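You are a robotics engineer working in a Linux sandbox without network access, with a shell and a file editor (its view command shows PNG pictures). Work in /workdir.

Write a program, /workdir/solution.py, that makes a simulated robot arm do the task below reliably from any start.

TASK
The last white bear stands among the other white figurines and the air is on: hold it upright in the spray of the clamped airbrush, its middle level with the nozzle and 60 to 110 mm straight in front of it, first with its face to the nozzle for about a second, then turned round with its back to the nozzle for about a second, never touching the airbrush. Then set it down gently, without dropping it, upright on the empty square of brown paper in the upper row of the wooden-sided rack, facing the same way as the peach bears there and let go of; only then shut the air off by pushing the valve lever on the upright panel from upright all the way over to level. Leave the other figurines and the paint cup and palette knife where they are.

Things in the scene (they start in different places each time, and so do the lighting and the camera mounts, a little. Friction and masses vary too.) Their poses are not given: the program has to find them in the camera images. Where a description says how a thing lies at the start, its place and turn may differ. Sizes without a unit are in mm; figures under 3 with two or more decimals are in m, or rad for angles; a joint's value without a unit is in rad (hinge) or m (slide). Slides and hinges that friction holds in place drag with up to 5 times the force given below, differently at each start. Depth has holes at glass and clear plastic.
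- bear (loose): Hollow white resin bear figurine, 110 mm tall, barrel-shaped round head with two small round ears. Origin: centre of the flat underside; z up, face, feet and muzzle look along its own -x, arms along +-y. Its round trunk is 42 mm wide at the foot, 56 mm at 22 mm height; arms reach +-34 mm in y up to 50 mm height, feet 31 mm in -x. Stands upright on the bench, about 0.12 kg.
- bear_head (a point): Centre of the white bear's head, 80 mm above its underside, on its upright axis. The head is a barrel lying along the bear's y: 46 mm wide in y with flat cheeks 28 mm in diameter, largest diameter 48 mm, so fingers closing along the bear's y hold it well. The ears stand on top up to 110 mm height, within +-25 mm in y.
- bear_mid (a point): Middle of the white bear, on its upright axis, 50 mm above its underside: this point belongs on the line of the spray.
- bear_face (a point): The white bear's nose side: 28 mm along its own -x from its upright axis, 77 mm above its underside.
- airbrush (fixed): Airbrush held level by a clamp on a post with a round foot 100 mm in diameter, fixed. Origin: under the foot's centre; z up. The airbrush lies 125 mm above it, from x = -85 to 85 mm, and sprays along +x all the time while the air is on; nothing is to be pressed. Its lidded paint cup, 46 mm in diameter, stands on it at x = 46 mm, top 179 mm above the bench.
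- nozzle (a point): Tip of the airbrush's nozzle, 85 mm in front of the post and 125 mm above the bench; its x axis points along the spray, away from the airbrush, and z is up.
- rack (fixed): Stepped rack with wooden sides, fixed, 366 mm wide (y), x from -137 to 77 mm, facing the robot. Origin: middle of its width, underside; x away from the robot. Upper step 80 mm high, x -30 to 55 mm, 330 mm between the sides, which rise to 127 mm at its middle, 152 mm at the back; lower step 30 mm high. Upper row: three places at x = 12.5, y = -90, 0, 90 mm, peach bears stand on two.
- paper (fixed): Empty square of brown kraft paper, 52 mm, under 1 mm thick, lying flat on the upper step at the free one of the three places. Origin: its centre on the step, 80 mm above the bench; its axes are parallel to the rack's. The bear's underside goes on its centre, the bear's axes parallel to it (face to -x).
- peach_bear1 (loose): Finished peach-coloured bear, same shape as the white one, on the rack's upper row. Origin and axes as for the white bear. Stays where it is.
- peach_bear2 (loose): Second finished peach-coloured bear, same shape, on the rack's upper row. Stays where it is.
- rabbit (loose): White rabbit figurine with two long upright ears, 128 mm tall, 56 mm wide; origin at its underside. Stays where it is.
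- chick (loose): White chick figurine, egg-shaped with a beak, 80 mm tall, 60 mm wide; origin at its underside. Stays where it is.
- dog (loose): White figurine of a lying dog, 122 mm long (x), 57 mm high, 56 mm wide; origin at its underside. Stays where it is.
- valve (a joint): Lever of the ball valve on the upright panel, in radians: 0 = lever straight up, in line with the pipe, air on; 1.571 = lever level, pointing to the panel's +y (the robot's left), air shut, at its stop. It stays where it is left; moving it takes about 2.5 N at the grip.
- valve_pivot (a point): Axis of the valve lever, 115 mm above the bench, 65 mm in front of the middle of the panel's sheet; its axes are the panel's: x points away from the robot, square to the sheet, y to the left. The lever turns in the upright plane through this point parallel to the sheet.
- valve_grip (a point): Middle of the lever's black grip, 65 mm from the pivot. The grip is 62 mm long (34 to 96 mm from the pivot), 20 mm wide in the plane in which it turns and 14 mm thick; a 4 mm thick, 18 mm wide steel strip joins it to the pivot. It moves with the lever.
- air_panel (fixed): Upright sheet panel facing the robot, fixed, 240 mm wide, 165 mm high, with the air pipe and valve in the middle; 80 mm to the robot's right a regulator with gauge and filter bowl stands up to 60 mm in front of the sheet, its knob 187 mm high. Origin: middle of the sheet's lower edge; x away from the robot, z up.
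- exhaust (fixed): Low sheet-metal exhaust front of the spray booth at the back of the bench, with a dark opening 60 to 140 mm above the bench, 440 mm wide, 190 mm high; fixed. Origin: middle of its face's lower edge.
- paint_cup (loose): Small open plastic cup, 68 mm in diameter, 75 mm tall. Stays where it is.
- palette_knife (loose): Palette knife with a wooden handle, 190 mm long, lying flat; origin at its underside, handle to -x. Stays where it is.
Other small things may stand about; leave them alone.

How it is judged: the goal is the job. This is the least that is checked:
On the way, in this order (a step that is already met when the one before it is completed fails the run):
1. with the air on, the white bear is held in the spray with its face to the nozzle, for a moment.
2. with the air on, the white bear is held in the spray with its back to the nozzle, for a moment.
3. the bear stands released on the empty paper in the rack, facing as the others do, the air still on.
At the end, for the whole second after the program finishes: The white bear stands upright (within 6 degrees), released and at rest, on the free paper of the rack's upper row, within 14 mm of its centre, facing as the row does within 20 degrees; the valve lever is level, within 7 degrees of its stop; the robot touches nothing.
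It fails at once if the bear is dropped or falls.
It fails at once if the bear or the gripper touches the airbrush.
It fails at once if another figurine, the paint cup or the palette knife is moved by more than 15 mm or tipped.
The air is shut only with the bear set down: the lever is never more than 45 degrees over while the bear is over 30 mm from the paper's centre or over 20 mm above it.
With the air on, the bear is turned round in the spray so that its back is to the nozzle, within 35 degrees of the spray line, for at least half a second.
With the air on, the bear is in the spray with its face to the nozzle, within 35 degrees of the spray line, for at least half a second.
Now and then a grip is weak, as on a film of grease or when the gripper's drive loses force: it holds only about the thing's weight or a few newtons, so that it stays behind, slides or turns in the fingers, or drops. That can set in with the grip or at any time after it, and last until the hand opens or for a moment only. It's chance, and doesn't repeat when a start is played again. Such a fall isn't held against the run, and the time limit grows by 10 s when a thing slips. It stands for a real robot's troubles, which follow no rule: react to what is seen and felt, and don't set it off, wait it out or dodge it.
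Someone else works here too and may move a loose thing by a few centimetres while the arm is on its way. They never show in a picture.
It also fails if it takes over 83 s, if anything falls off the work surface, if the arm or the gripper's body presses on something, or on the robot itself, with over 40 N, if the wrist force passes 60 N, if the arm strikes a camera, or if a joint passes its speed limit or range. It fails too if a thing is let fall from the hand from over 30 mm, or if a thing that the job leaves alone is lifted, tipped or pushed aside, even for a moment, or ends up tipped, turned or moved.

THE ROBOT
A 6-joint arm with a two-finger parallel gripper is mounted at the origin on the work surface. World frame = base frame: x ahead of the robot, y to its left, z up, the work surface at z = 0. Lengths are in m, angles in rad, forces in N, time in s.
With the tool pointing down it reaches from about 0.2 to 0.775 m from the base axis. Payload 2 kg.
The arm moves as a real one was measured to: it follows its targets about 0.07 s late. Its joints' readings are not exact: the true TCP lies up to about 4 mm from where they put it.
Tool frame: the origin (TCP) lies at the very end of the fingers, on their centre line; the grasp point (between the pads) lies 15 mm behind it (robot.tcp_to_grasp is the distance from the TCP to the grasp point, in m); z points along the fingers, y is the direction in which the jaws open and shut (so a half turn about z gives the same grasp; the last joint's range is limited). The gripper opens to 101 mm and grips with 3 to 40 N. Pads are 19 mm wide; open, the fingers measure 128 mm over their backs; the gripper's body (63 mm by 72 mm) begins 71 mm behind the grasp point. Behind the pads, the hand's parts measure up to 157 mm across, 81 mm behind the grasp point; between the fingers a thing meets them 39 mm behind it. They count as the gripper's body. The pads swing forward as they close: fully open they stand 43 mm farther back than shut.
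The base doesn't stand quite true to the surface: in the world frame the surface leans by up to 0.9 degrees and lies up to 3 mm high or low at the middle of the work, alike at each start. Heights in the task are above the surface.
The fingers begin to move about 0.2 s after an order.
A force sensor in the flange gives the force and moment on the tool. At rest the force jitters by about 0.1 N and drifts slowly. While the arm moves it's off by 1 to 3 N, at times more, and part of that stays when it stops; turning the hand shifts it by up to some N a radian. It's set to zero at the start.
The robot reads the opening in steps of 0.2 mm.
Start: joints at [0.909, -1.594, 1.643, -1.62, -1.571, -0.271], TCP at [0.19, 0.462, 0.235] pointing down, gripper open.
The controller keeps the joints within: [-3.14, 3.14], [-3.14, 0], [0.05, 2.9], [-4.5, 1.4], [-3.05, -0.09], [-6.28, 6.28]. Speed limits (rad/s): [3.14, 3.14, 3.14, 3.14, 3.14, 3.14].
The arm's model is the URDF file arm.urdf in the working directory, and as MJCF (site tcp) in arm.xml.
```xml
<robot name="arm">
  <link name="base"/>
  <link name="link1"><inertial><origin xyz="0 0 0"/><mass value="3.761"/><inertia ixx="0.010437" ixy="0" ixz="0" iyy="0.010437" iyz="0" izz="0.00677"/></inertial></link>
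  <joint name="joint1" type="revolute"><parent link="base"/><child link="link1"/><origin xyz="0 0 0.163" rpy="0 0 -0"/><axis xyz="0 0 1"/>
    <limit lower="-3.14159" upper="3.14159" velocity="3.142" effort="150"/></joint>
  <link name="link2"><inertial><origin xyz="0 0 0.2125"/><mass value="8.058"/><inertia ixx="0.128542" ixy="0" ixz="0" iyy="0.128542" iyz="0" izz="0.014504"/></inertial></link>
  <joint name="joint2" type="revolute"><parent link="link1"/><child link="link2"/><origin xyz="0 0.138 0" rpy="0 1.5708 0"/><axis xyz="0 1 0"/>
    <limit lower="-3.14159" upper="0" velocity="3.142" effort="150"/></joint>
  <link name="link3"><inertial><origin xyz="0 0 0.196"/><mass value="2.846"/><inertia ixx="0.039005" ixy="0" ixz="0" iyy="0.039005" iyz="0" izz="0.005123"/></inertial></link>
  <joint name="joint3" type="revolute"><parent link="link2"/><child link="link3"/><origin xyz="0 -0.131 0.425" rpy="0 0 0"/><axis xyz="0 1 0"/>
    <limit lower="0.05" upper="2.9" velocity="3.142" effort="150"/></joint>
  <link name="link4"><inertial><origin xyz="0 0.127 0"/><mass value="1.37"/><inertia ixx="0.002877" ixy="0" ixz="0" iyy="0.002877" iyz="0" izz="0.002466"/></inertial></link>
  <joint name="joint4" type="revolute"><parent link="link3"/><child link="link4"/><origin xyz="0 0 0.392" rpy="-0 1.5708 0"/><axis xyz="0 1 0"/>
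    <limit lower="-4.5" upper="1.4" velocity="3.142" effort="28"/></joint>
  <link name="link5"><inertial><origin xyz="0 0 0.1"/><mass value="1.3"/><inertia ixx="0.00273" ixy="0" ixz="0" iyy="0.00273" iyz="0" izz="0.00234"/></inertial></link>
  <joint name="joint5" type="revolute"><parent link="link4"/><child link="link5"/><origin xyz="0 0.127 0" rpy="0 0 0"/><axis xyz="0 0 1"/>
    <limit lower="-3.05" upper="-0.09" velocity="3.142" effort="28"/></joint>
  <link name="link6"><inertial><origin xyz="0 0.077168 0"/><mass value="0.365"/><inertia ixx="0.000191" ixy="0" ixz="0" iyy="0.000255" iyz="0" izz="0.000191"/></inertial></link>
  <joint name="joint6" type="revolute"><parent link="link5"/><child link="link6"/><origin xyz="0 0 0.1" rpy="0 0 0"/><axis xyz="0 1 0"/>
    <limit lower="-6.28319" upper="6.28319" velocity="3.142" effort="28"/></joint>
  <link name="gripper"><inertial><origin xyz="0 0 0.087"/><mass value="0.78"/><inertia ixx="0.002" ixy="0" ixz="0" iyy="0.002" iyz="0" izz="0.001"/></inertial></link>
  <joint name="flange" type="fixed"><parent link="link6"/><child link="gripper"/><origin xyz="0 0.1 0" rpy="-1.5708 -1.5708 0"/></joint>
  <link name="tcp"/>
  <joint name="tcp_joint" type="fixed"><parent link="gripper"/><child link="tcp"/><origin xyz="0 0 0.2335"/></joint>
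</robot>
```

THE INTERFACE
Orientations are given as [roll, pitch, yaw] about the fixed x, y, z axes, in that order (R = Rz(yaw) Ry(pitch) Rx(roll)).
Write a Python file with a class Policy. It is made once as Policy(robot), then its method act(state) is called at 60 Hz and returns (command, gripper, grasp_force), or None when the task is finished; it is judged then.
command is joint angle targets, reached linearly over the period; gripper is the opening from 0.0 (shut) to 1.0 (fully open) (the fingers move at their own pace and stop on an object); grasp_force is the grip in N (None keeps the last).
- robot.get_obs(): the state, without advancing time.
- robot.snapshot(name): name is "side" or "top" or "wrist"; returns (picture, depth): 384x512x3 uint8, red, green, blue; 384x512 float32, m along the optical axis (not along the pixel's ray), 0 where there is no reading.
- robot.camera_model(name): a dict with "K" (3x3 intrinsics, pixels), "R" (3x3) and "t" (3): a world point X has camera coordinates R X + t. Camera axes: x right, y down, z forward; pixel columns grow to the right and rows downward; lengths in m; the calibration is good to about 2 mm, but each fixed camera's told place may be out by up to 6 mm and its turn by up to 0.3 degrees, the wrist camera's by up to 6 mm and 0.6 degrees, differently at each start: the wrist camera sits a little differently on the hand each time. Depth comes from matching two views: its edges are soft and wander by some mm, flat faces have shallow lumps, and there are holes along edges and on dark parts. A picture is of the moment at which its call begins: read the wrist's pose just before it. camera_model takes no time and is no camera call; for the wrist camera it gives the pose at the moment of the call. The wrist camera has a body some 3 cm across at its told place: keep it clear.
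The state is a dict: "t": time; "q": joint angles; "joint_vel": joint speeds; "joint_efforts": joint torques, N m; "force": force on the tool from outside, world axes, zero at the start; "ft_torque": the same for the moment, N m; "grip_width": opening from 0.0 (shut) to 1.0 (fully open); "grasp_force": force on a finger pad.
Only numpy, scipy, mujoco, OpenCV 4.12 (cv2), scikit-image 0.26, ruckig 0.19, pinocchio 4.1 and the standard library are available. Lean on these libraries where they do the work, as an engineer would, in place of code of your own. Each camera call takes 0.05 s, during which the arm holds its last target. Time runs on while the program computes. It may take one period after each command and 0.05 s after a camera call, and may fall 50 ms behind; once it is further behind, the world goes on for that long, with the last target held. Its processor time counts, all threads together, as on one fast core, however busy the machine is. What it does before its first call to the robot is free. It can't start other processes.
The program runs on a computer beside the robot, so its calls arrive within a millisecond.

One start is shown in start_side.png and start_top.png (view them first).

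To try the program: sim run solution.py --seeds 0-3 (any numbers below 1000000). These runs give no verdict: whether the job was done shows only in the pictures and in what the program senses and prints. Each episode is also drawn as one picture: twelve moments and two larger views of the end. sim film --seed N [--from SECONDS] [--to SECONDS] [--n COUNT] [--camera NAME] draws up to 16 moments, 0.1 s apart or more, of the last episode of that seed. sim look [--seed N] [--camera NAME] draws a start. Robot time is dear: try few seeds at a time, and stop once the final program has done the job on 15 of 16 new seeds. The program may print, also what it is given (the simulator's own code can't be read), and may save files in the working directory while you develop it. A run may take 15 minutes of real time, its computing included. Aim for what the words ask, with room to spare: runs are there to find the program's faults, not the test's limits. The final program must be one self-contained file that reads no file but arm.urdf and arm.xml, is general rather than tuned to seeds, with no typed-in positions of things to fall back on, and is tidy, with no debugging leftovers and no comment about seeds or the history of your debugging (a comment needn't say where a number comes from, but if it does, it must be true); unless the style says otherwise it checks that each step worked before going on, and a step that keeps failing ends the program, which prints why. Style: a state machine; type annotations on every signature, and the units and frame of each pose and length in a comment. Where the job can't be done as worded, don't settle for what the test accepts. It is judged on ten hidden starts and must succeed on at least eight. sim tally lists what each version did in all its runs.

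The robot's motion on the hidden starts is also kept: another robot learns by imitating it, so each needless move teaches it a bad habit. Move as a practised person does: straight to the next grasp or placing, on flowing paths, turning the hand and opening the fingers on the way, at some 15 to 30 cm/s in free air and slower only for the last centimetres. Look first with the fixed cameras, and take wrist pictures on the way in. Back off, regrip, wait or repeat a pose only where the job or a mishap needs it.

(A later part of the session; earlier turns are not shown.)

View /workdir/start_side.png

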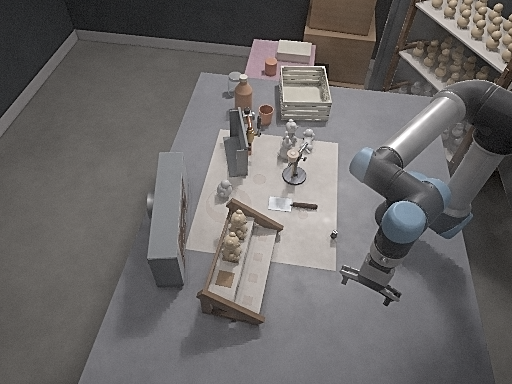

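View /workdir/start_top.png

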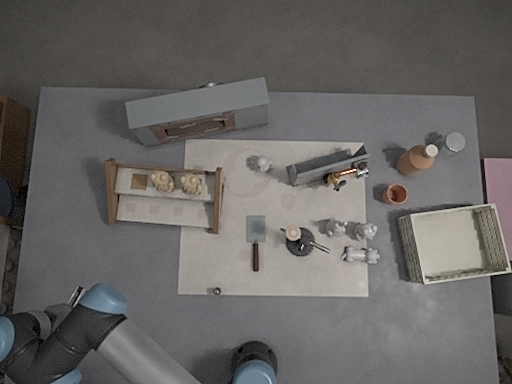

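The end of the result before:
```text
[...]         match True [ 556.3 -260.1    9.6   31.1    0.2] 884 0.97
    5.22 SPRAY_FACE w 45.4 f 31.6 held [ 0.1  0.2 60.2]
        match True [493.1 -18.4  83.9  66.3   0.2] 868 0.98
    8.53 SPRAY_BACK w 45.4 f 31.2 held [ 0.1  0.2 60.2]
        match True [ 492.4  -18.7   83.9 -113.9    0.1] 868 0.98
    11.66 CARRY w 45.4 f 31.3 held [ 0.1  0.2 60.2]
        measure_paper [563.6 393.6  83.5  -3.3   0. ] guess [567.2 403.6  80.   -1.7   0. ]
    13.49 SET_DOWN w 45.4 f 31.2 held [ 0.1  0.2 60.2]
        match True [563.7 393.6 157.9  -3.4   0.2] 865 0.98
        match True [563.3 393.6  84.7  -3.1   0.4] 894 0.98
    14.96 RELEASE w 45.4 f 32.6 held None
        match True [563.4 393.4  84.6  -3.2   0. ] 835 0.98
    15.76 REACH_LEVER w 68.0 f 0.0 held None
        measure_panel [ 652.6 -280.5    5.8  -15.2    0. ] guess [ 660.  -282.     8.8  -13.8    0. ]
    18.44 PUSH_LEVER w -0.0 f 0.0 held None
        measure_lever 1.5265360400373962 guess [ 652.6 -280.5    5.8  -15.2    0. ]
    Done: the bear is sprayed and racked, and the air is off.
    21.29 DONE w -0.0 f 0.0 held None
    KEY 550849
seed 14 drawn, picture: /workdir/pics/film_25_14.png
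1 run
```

```bash
cd /workdir/dev; python plot.py 14 20.3 20.7; cp ../pics/a.png ../pics/b.png; python plot.py 2 3.3 4.7 | awk 'NR%3==0'
```

View /workdir/pics/b.png

View /workdir/pics/a.png

```text
20.308 PUSH_LEVER [ 605.1 -208.3  135.9] 133.6 [-2.6 -6.6  5.6] 0.0 3.3
20.325 PUSH_LEVER [ 605.1 -208.2  135.5] 133.4 [-2.3 -6.8  5.4] 0.0 3.2
20.342 PUSH_LEVER [ 605.1 -208.1  135.1] 133.1 [-2.3 -7.1  5.4] 0.0 3.2
20.358 PUSH_LEVER [ 605.1 -208.1  134.8] 132.9 [-2.1 -6.5  6.5] 0.0 3.2
20.375 PUSH_LEVER [ 605.1 -208.   134.6] 132.6 [-2.5 -6.6  6.4] 0.0 3.2
20.392 PUSH_LEVER [ 605.2 -208.   134.3] 132.4 [-2.8 -5.9  6.9] -0.0 3.2
20.408 PUSH_LEVER [ 605.2 -208.   134. ] 132.1 [-2.6 -6.1  6.4] -0.0 3.3
20.425 PUSH_LEVER [ 605.1 -207.9  133.8] 131.9 [-3.1 -6.3  6.5] -0.0 3.3
20.442 PUSH_LEVER [ 605.2 -207.9  133.5] 131.6 [-2.9 -6.2  6.4] -0.0 3.3
20.458 PUSH_LEVER [ 605.2 -207.9  133.3] 131.4 [-2.9 -6.2  6.1] -0.0 3.3
20.475 PUSH_LEVER [ 605.2 -207.9  133.1] 131.1 [-2.9 -5.8  6.2] -0.0 3.3
20.492 PUSH_LEVER [ 605.2 -207.8  132.8] 130.9 [-2.9 -5.8  6.5] -0.0 3.3
20.508 PUSH_LEVER [ 605.2 -207.8  132.6] 130.6 [-2.5 -5.7  6.7] -0.0 3.3
20.525 PUSH_LEVER [ 605.2 -207.8  132.4] 130.4 [-2.4 -4.4  6.8] -0.0 3.5
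20.542 PUSH_LEVER [ 605.2 -207.7  132.1] 130.1 [-2.4 -4.1  7.8] -0.0 3.8
20.558 PUSH_LEVER [ 605.3 -207.6  131.9] 129.9 [-2.1 -3.3  8.7] 0.0 4.2
20.575 PUSH_LEVER [ 605.3 -207.5  131.6] 129.6 [-2.2 -3.4  9.3] 0.0 4.4
20.592 PUSH_LEVER [ 605.4 -207.5  131.5] 131.5 [-3.7 -3.1 15.2] 0.0 7.8
20.608 PUSH_LEVER [ 605.4 -207.5  131.4] 131.5 [-5.6 -2.5 17.4] 0.0 8.7
20.625 PUSH_LEVER [ 605.4 -207.7  131.5] 131.5 [-5.4 -2.  15.1] 0.0 7.8
20.642 PUSH_LEVER [ 605.3 -207.7  131.7] 131.6 [-3.1 -0.8  6.5] 0.0 3.0
20.658 PUSH_LEVER [ 605.3 -207.8  131.7] 131.7 [-0.9 -0.3  2.2] 0.0 1.2
20.675 PUSH_LEVER [ 605.2 -207.7  131.8] 131.9 [0.3 0.  1.1] 0.0 0.6
20.692 PUSH_LEVER [ 605.3 -207.7  131.8] 132.2 [1.  0.8 0.5] 0.0 0.2
3.35 GRASP [ 533.3 -217.3  231.2] 221.0 [ 0.5 -0.   1.7] 68.0 0.0
3.4 GRASP [ 536.4 -225.   225.5] 210.7 [-0.3  1.2  1.6] 68.0 0.0
3.45 GRASP [ 538.4 -230.   216.8] 198.3 [-0.5  1.9  1.6] 68.0 0.0
3.5 GRASP [ 539.5 -232.7  205.8] 185.1 [-0.4  0.5  1.2] 68.0 0.0
3.55 GRASP [ 539.8 -233.7  193.1] 172.6 [-0.   1.8  0.7] 68.0 0.0
3.6 GRASP [ 539.9 -233.8  180.3] 161.4 [-1.   1.4  0.2] 68.0 0.0
3.65 GRASP [ 539.8 -233.8  168.2] 152.0 [-0.8  0.9 -1.1] 68.0 0.0
3.7 GRASP [ 539.7 -233.6  157.7] 144.4 [-1.   1.4 -0.1] 68.0 0.0
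3.8 GRASP [ 539.4 -233.4  143.3] 138.0 [-1.   2.3 -0.9] 68.0 0.0
3.85 GRASP [ 539.7 -233.6  140.3] 132.8 [-0.6  1.8  2.7] 68.0 0.0
3.9 GRASP [ 539.9 -233.8  136. ] 129.5 [-0.8  1.8  0.9] 68.0 0.0
4.0 GRASP [ 539.6 -233.6  129.6] 129.1 [-0.2  1.9 -0.1] 68.0 0.0
4.05 GRASP [ 539.7 -233.6  129. ] 132.4 [ 0.1  0.8 -0.6] 68.0 0.0
4.1 GRASP [ 539.5 -233.5  130.3] 139.7 [-0.1  1.  -1.8] 68.0 0.0
4.15 GRASP [ 539.4 -233.4  135.1] 150.2 [-1.8  1.4 -2.5] 68.0 0.0
4.2 GRASP [ 539.5 -233.4  143.5] 162.8 [-1.7  2.6 -1.3] 68.0 0.0
4.25 GRASP [ 539.6 -233.5  154.8] 176.3 [ 0.2  1.8 -1.5] 68.0 0.0
4.3 GRASP [ 539.7 -233.6  167.8] 190.1 [ 0.2  1.5 -0.9] 68.0 0.0
4.35 GRASP [ 539.8 -233.7  181.5] 203.7 [-1.2  1.9 -0.9] 68.0 0.0
4.4 GRASP [ 540.  -233.8  195.3] 216.4 [-0.9  2.2 -0.4] 68.0 0.0
4.45 GRASP [ 540.7 -234.1  208.6] 226.7 [-1.   3.2 -0.1] 68.0 0.0
4.5 GRASP [ 542.4 -234.9  220.5] 233.2 [-3.2  3.6  2.2] 68.0 0.0
4.55 GRASP [ 545.3 -236.3  229.4] 234.6 [-1.1  2.2  1.5] 68.0 0.0
4.6 GRASP [ 549.  -238.1  234.1] 230.7 [-0.6  1.3  2. ] 68.0 0.0
4.65 GRASP [ 552.8 -240.   233.5] 222.2 [-0.7  0.6  2.6] 68.0 0.0
```

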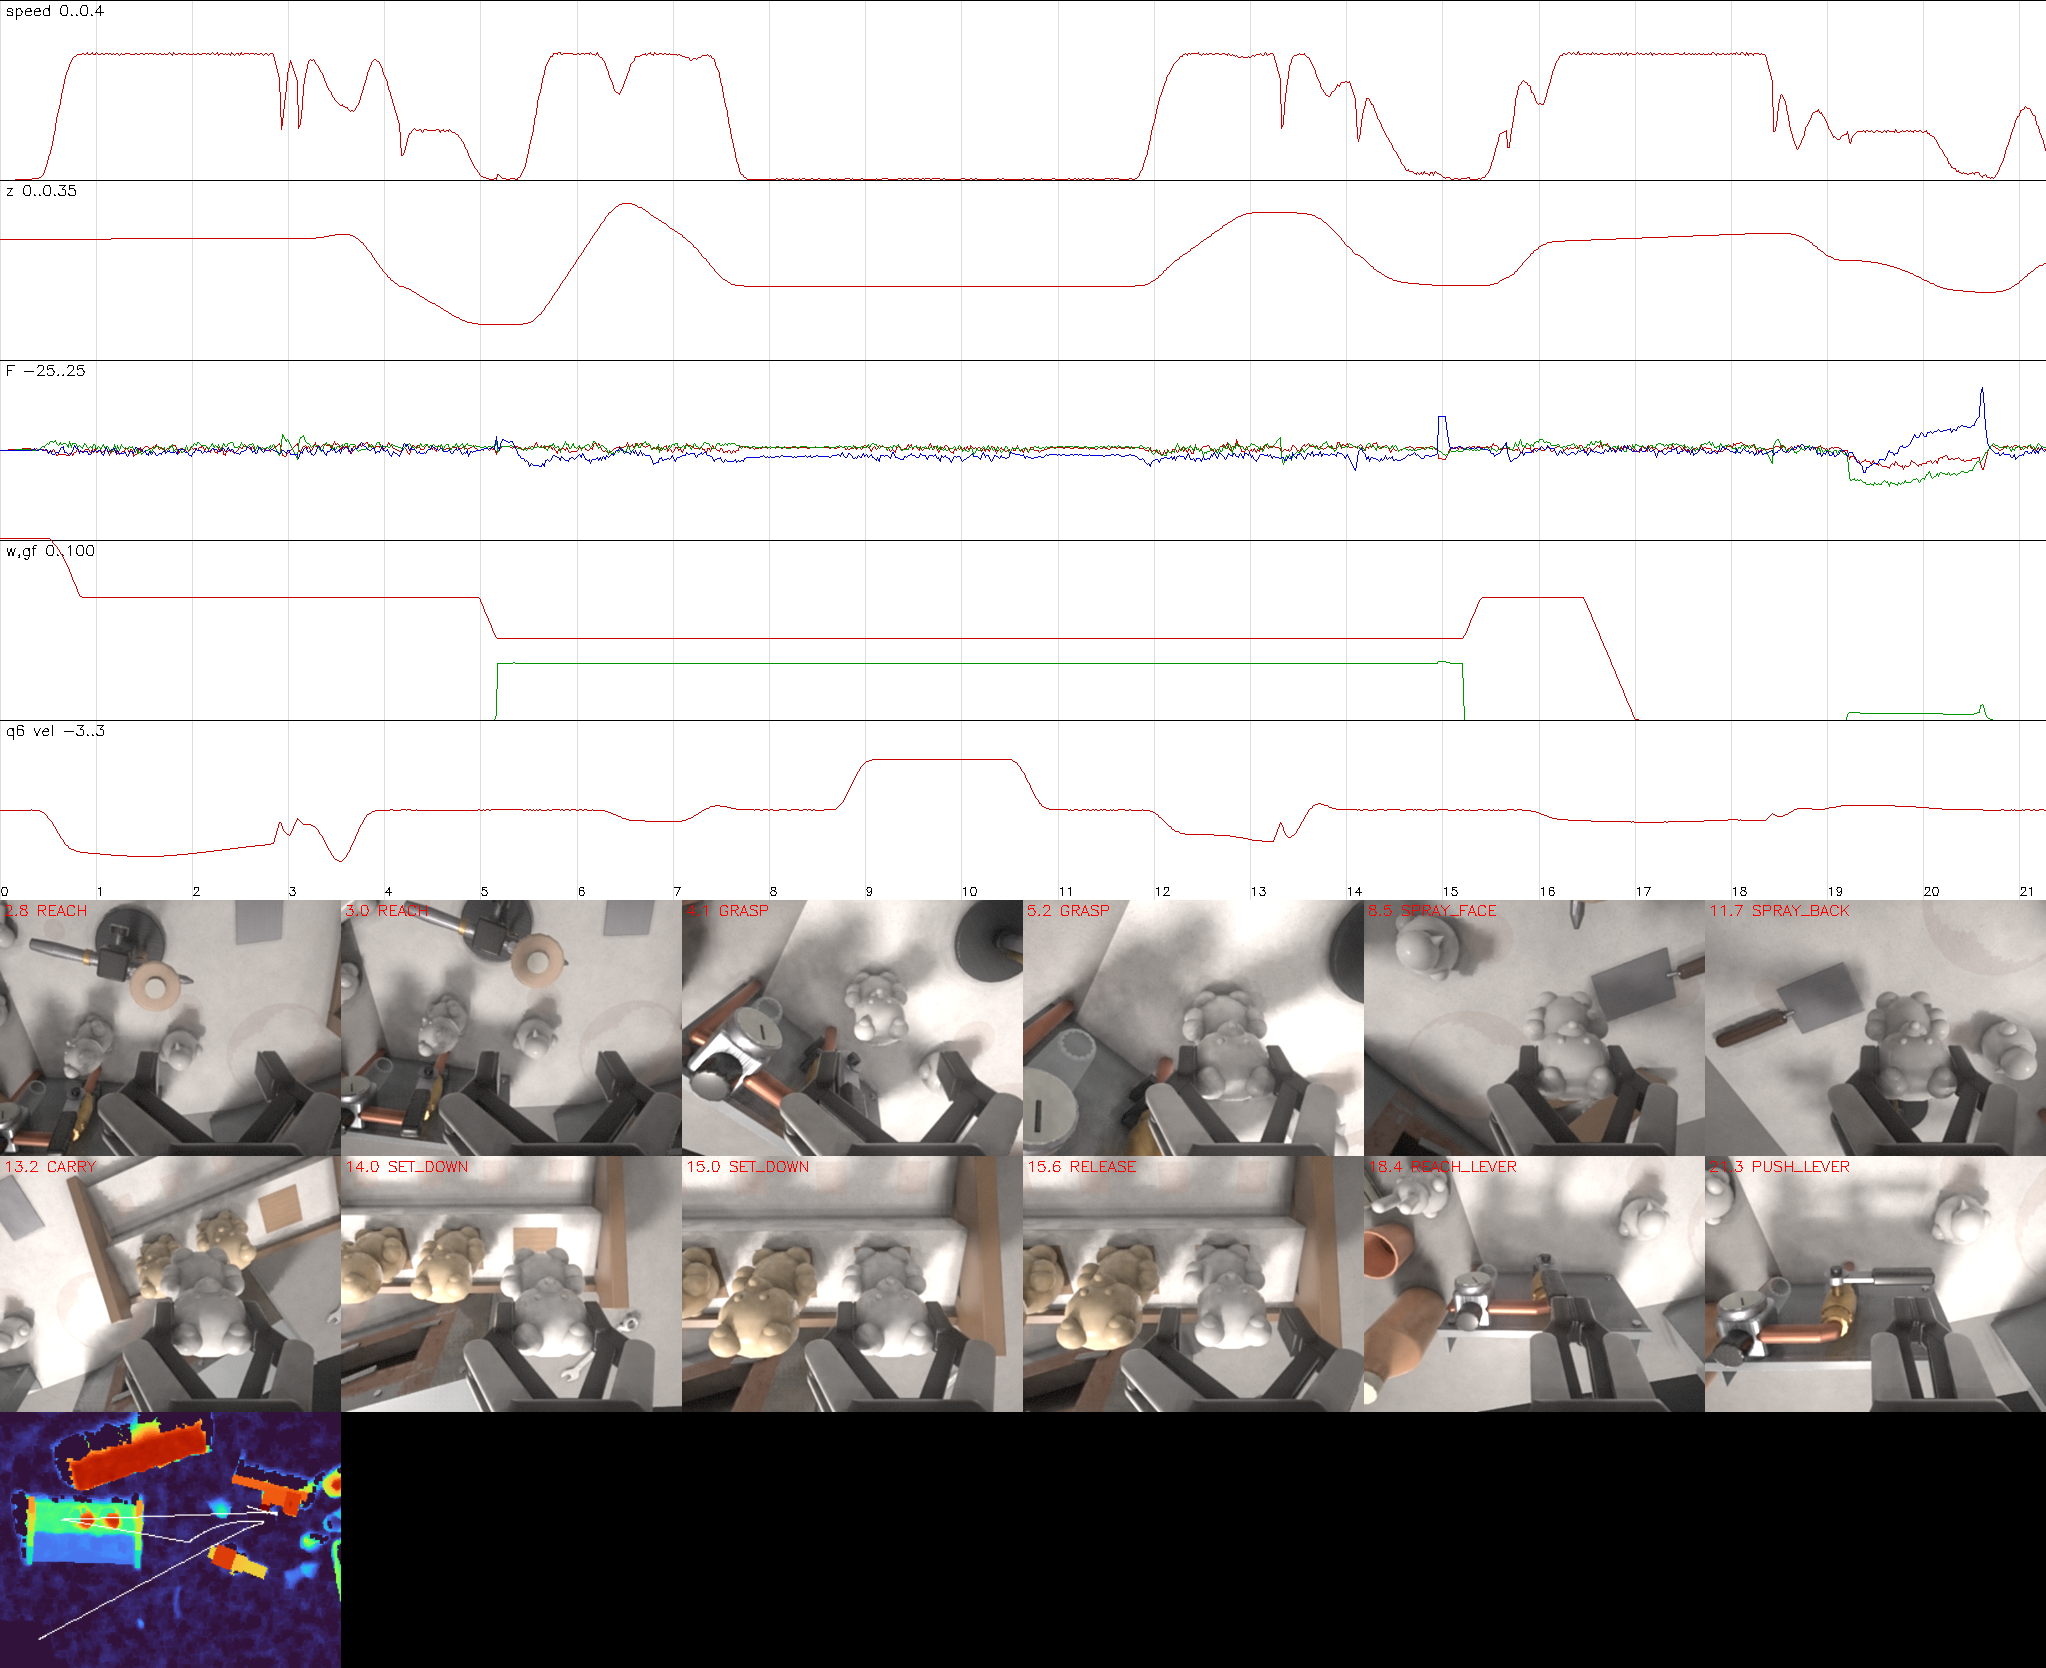

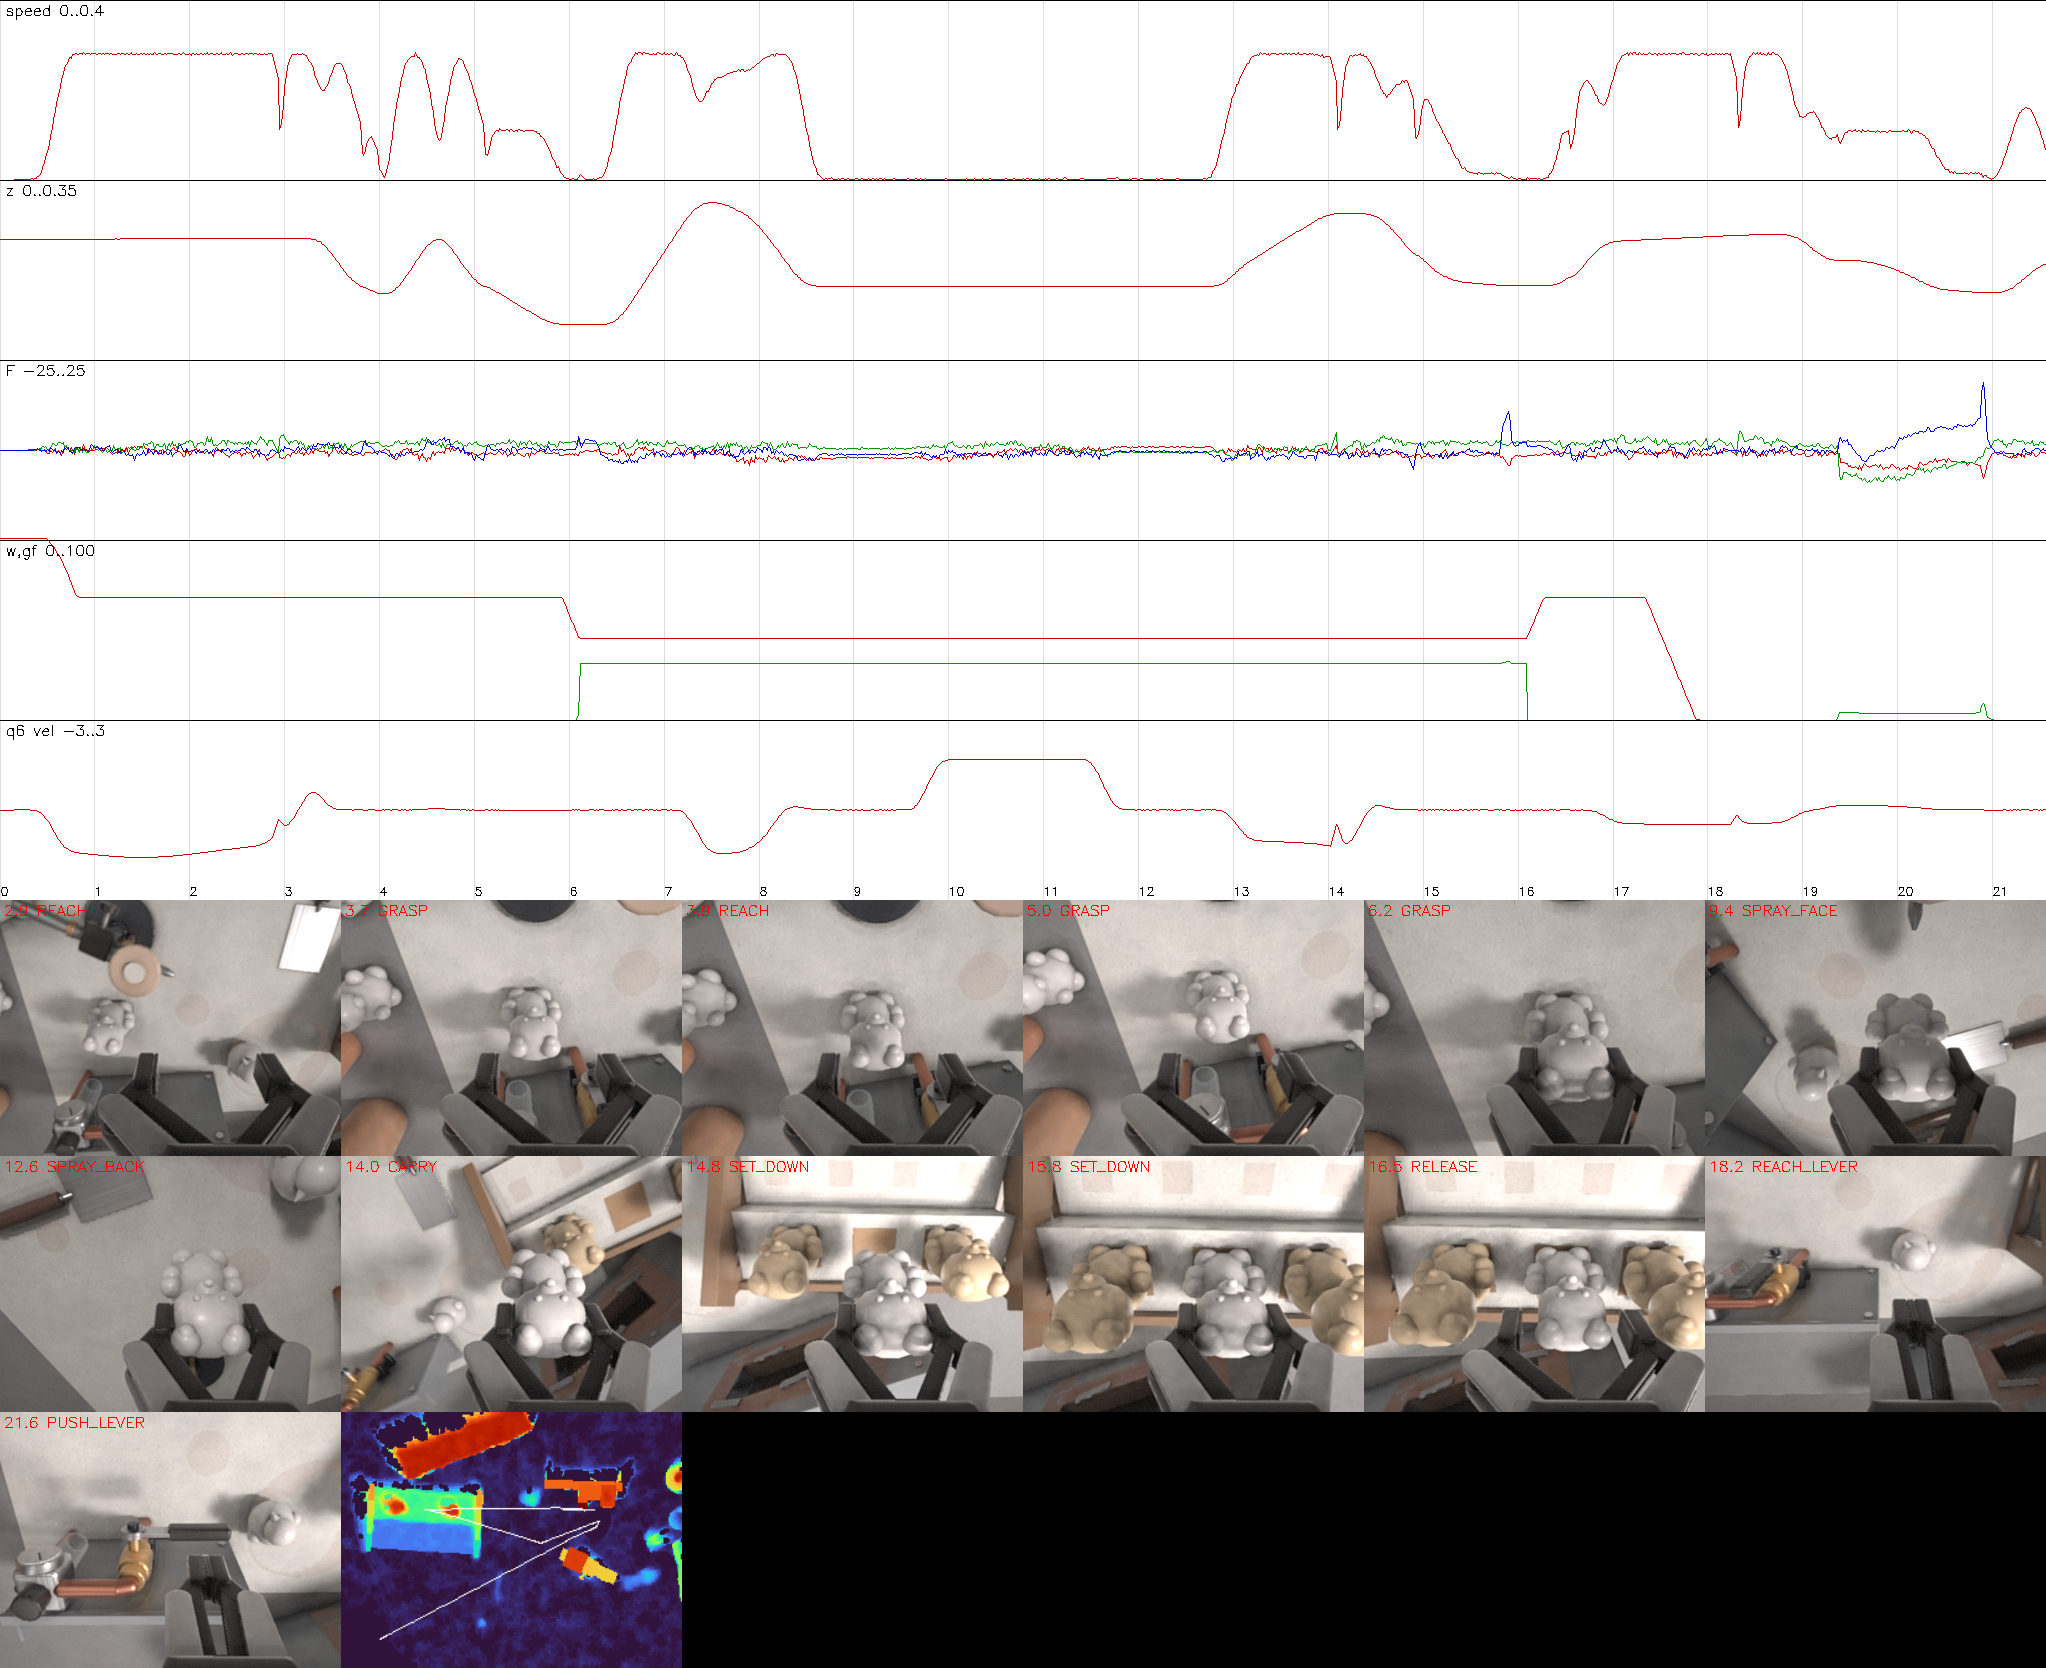

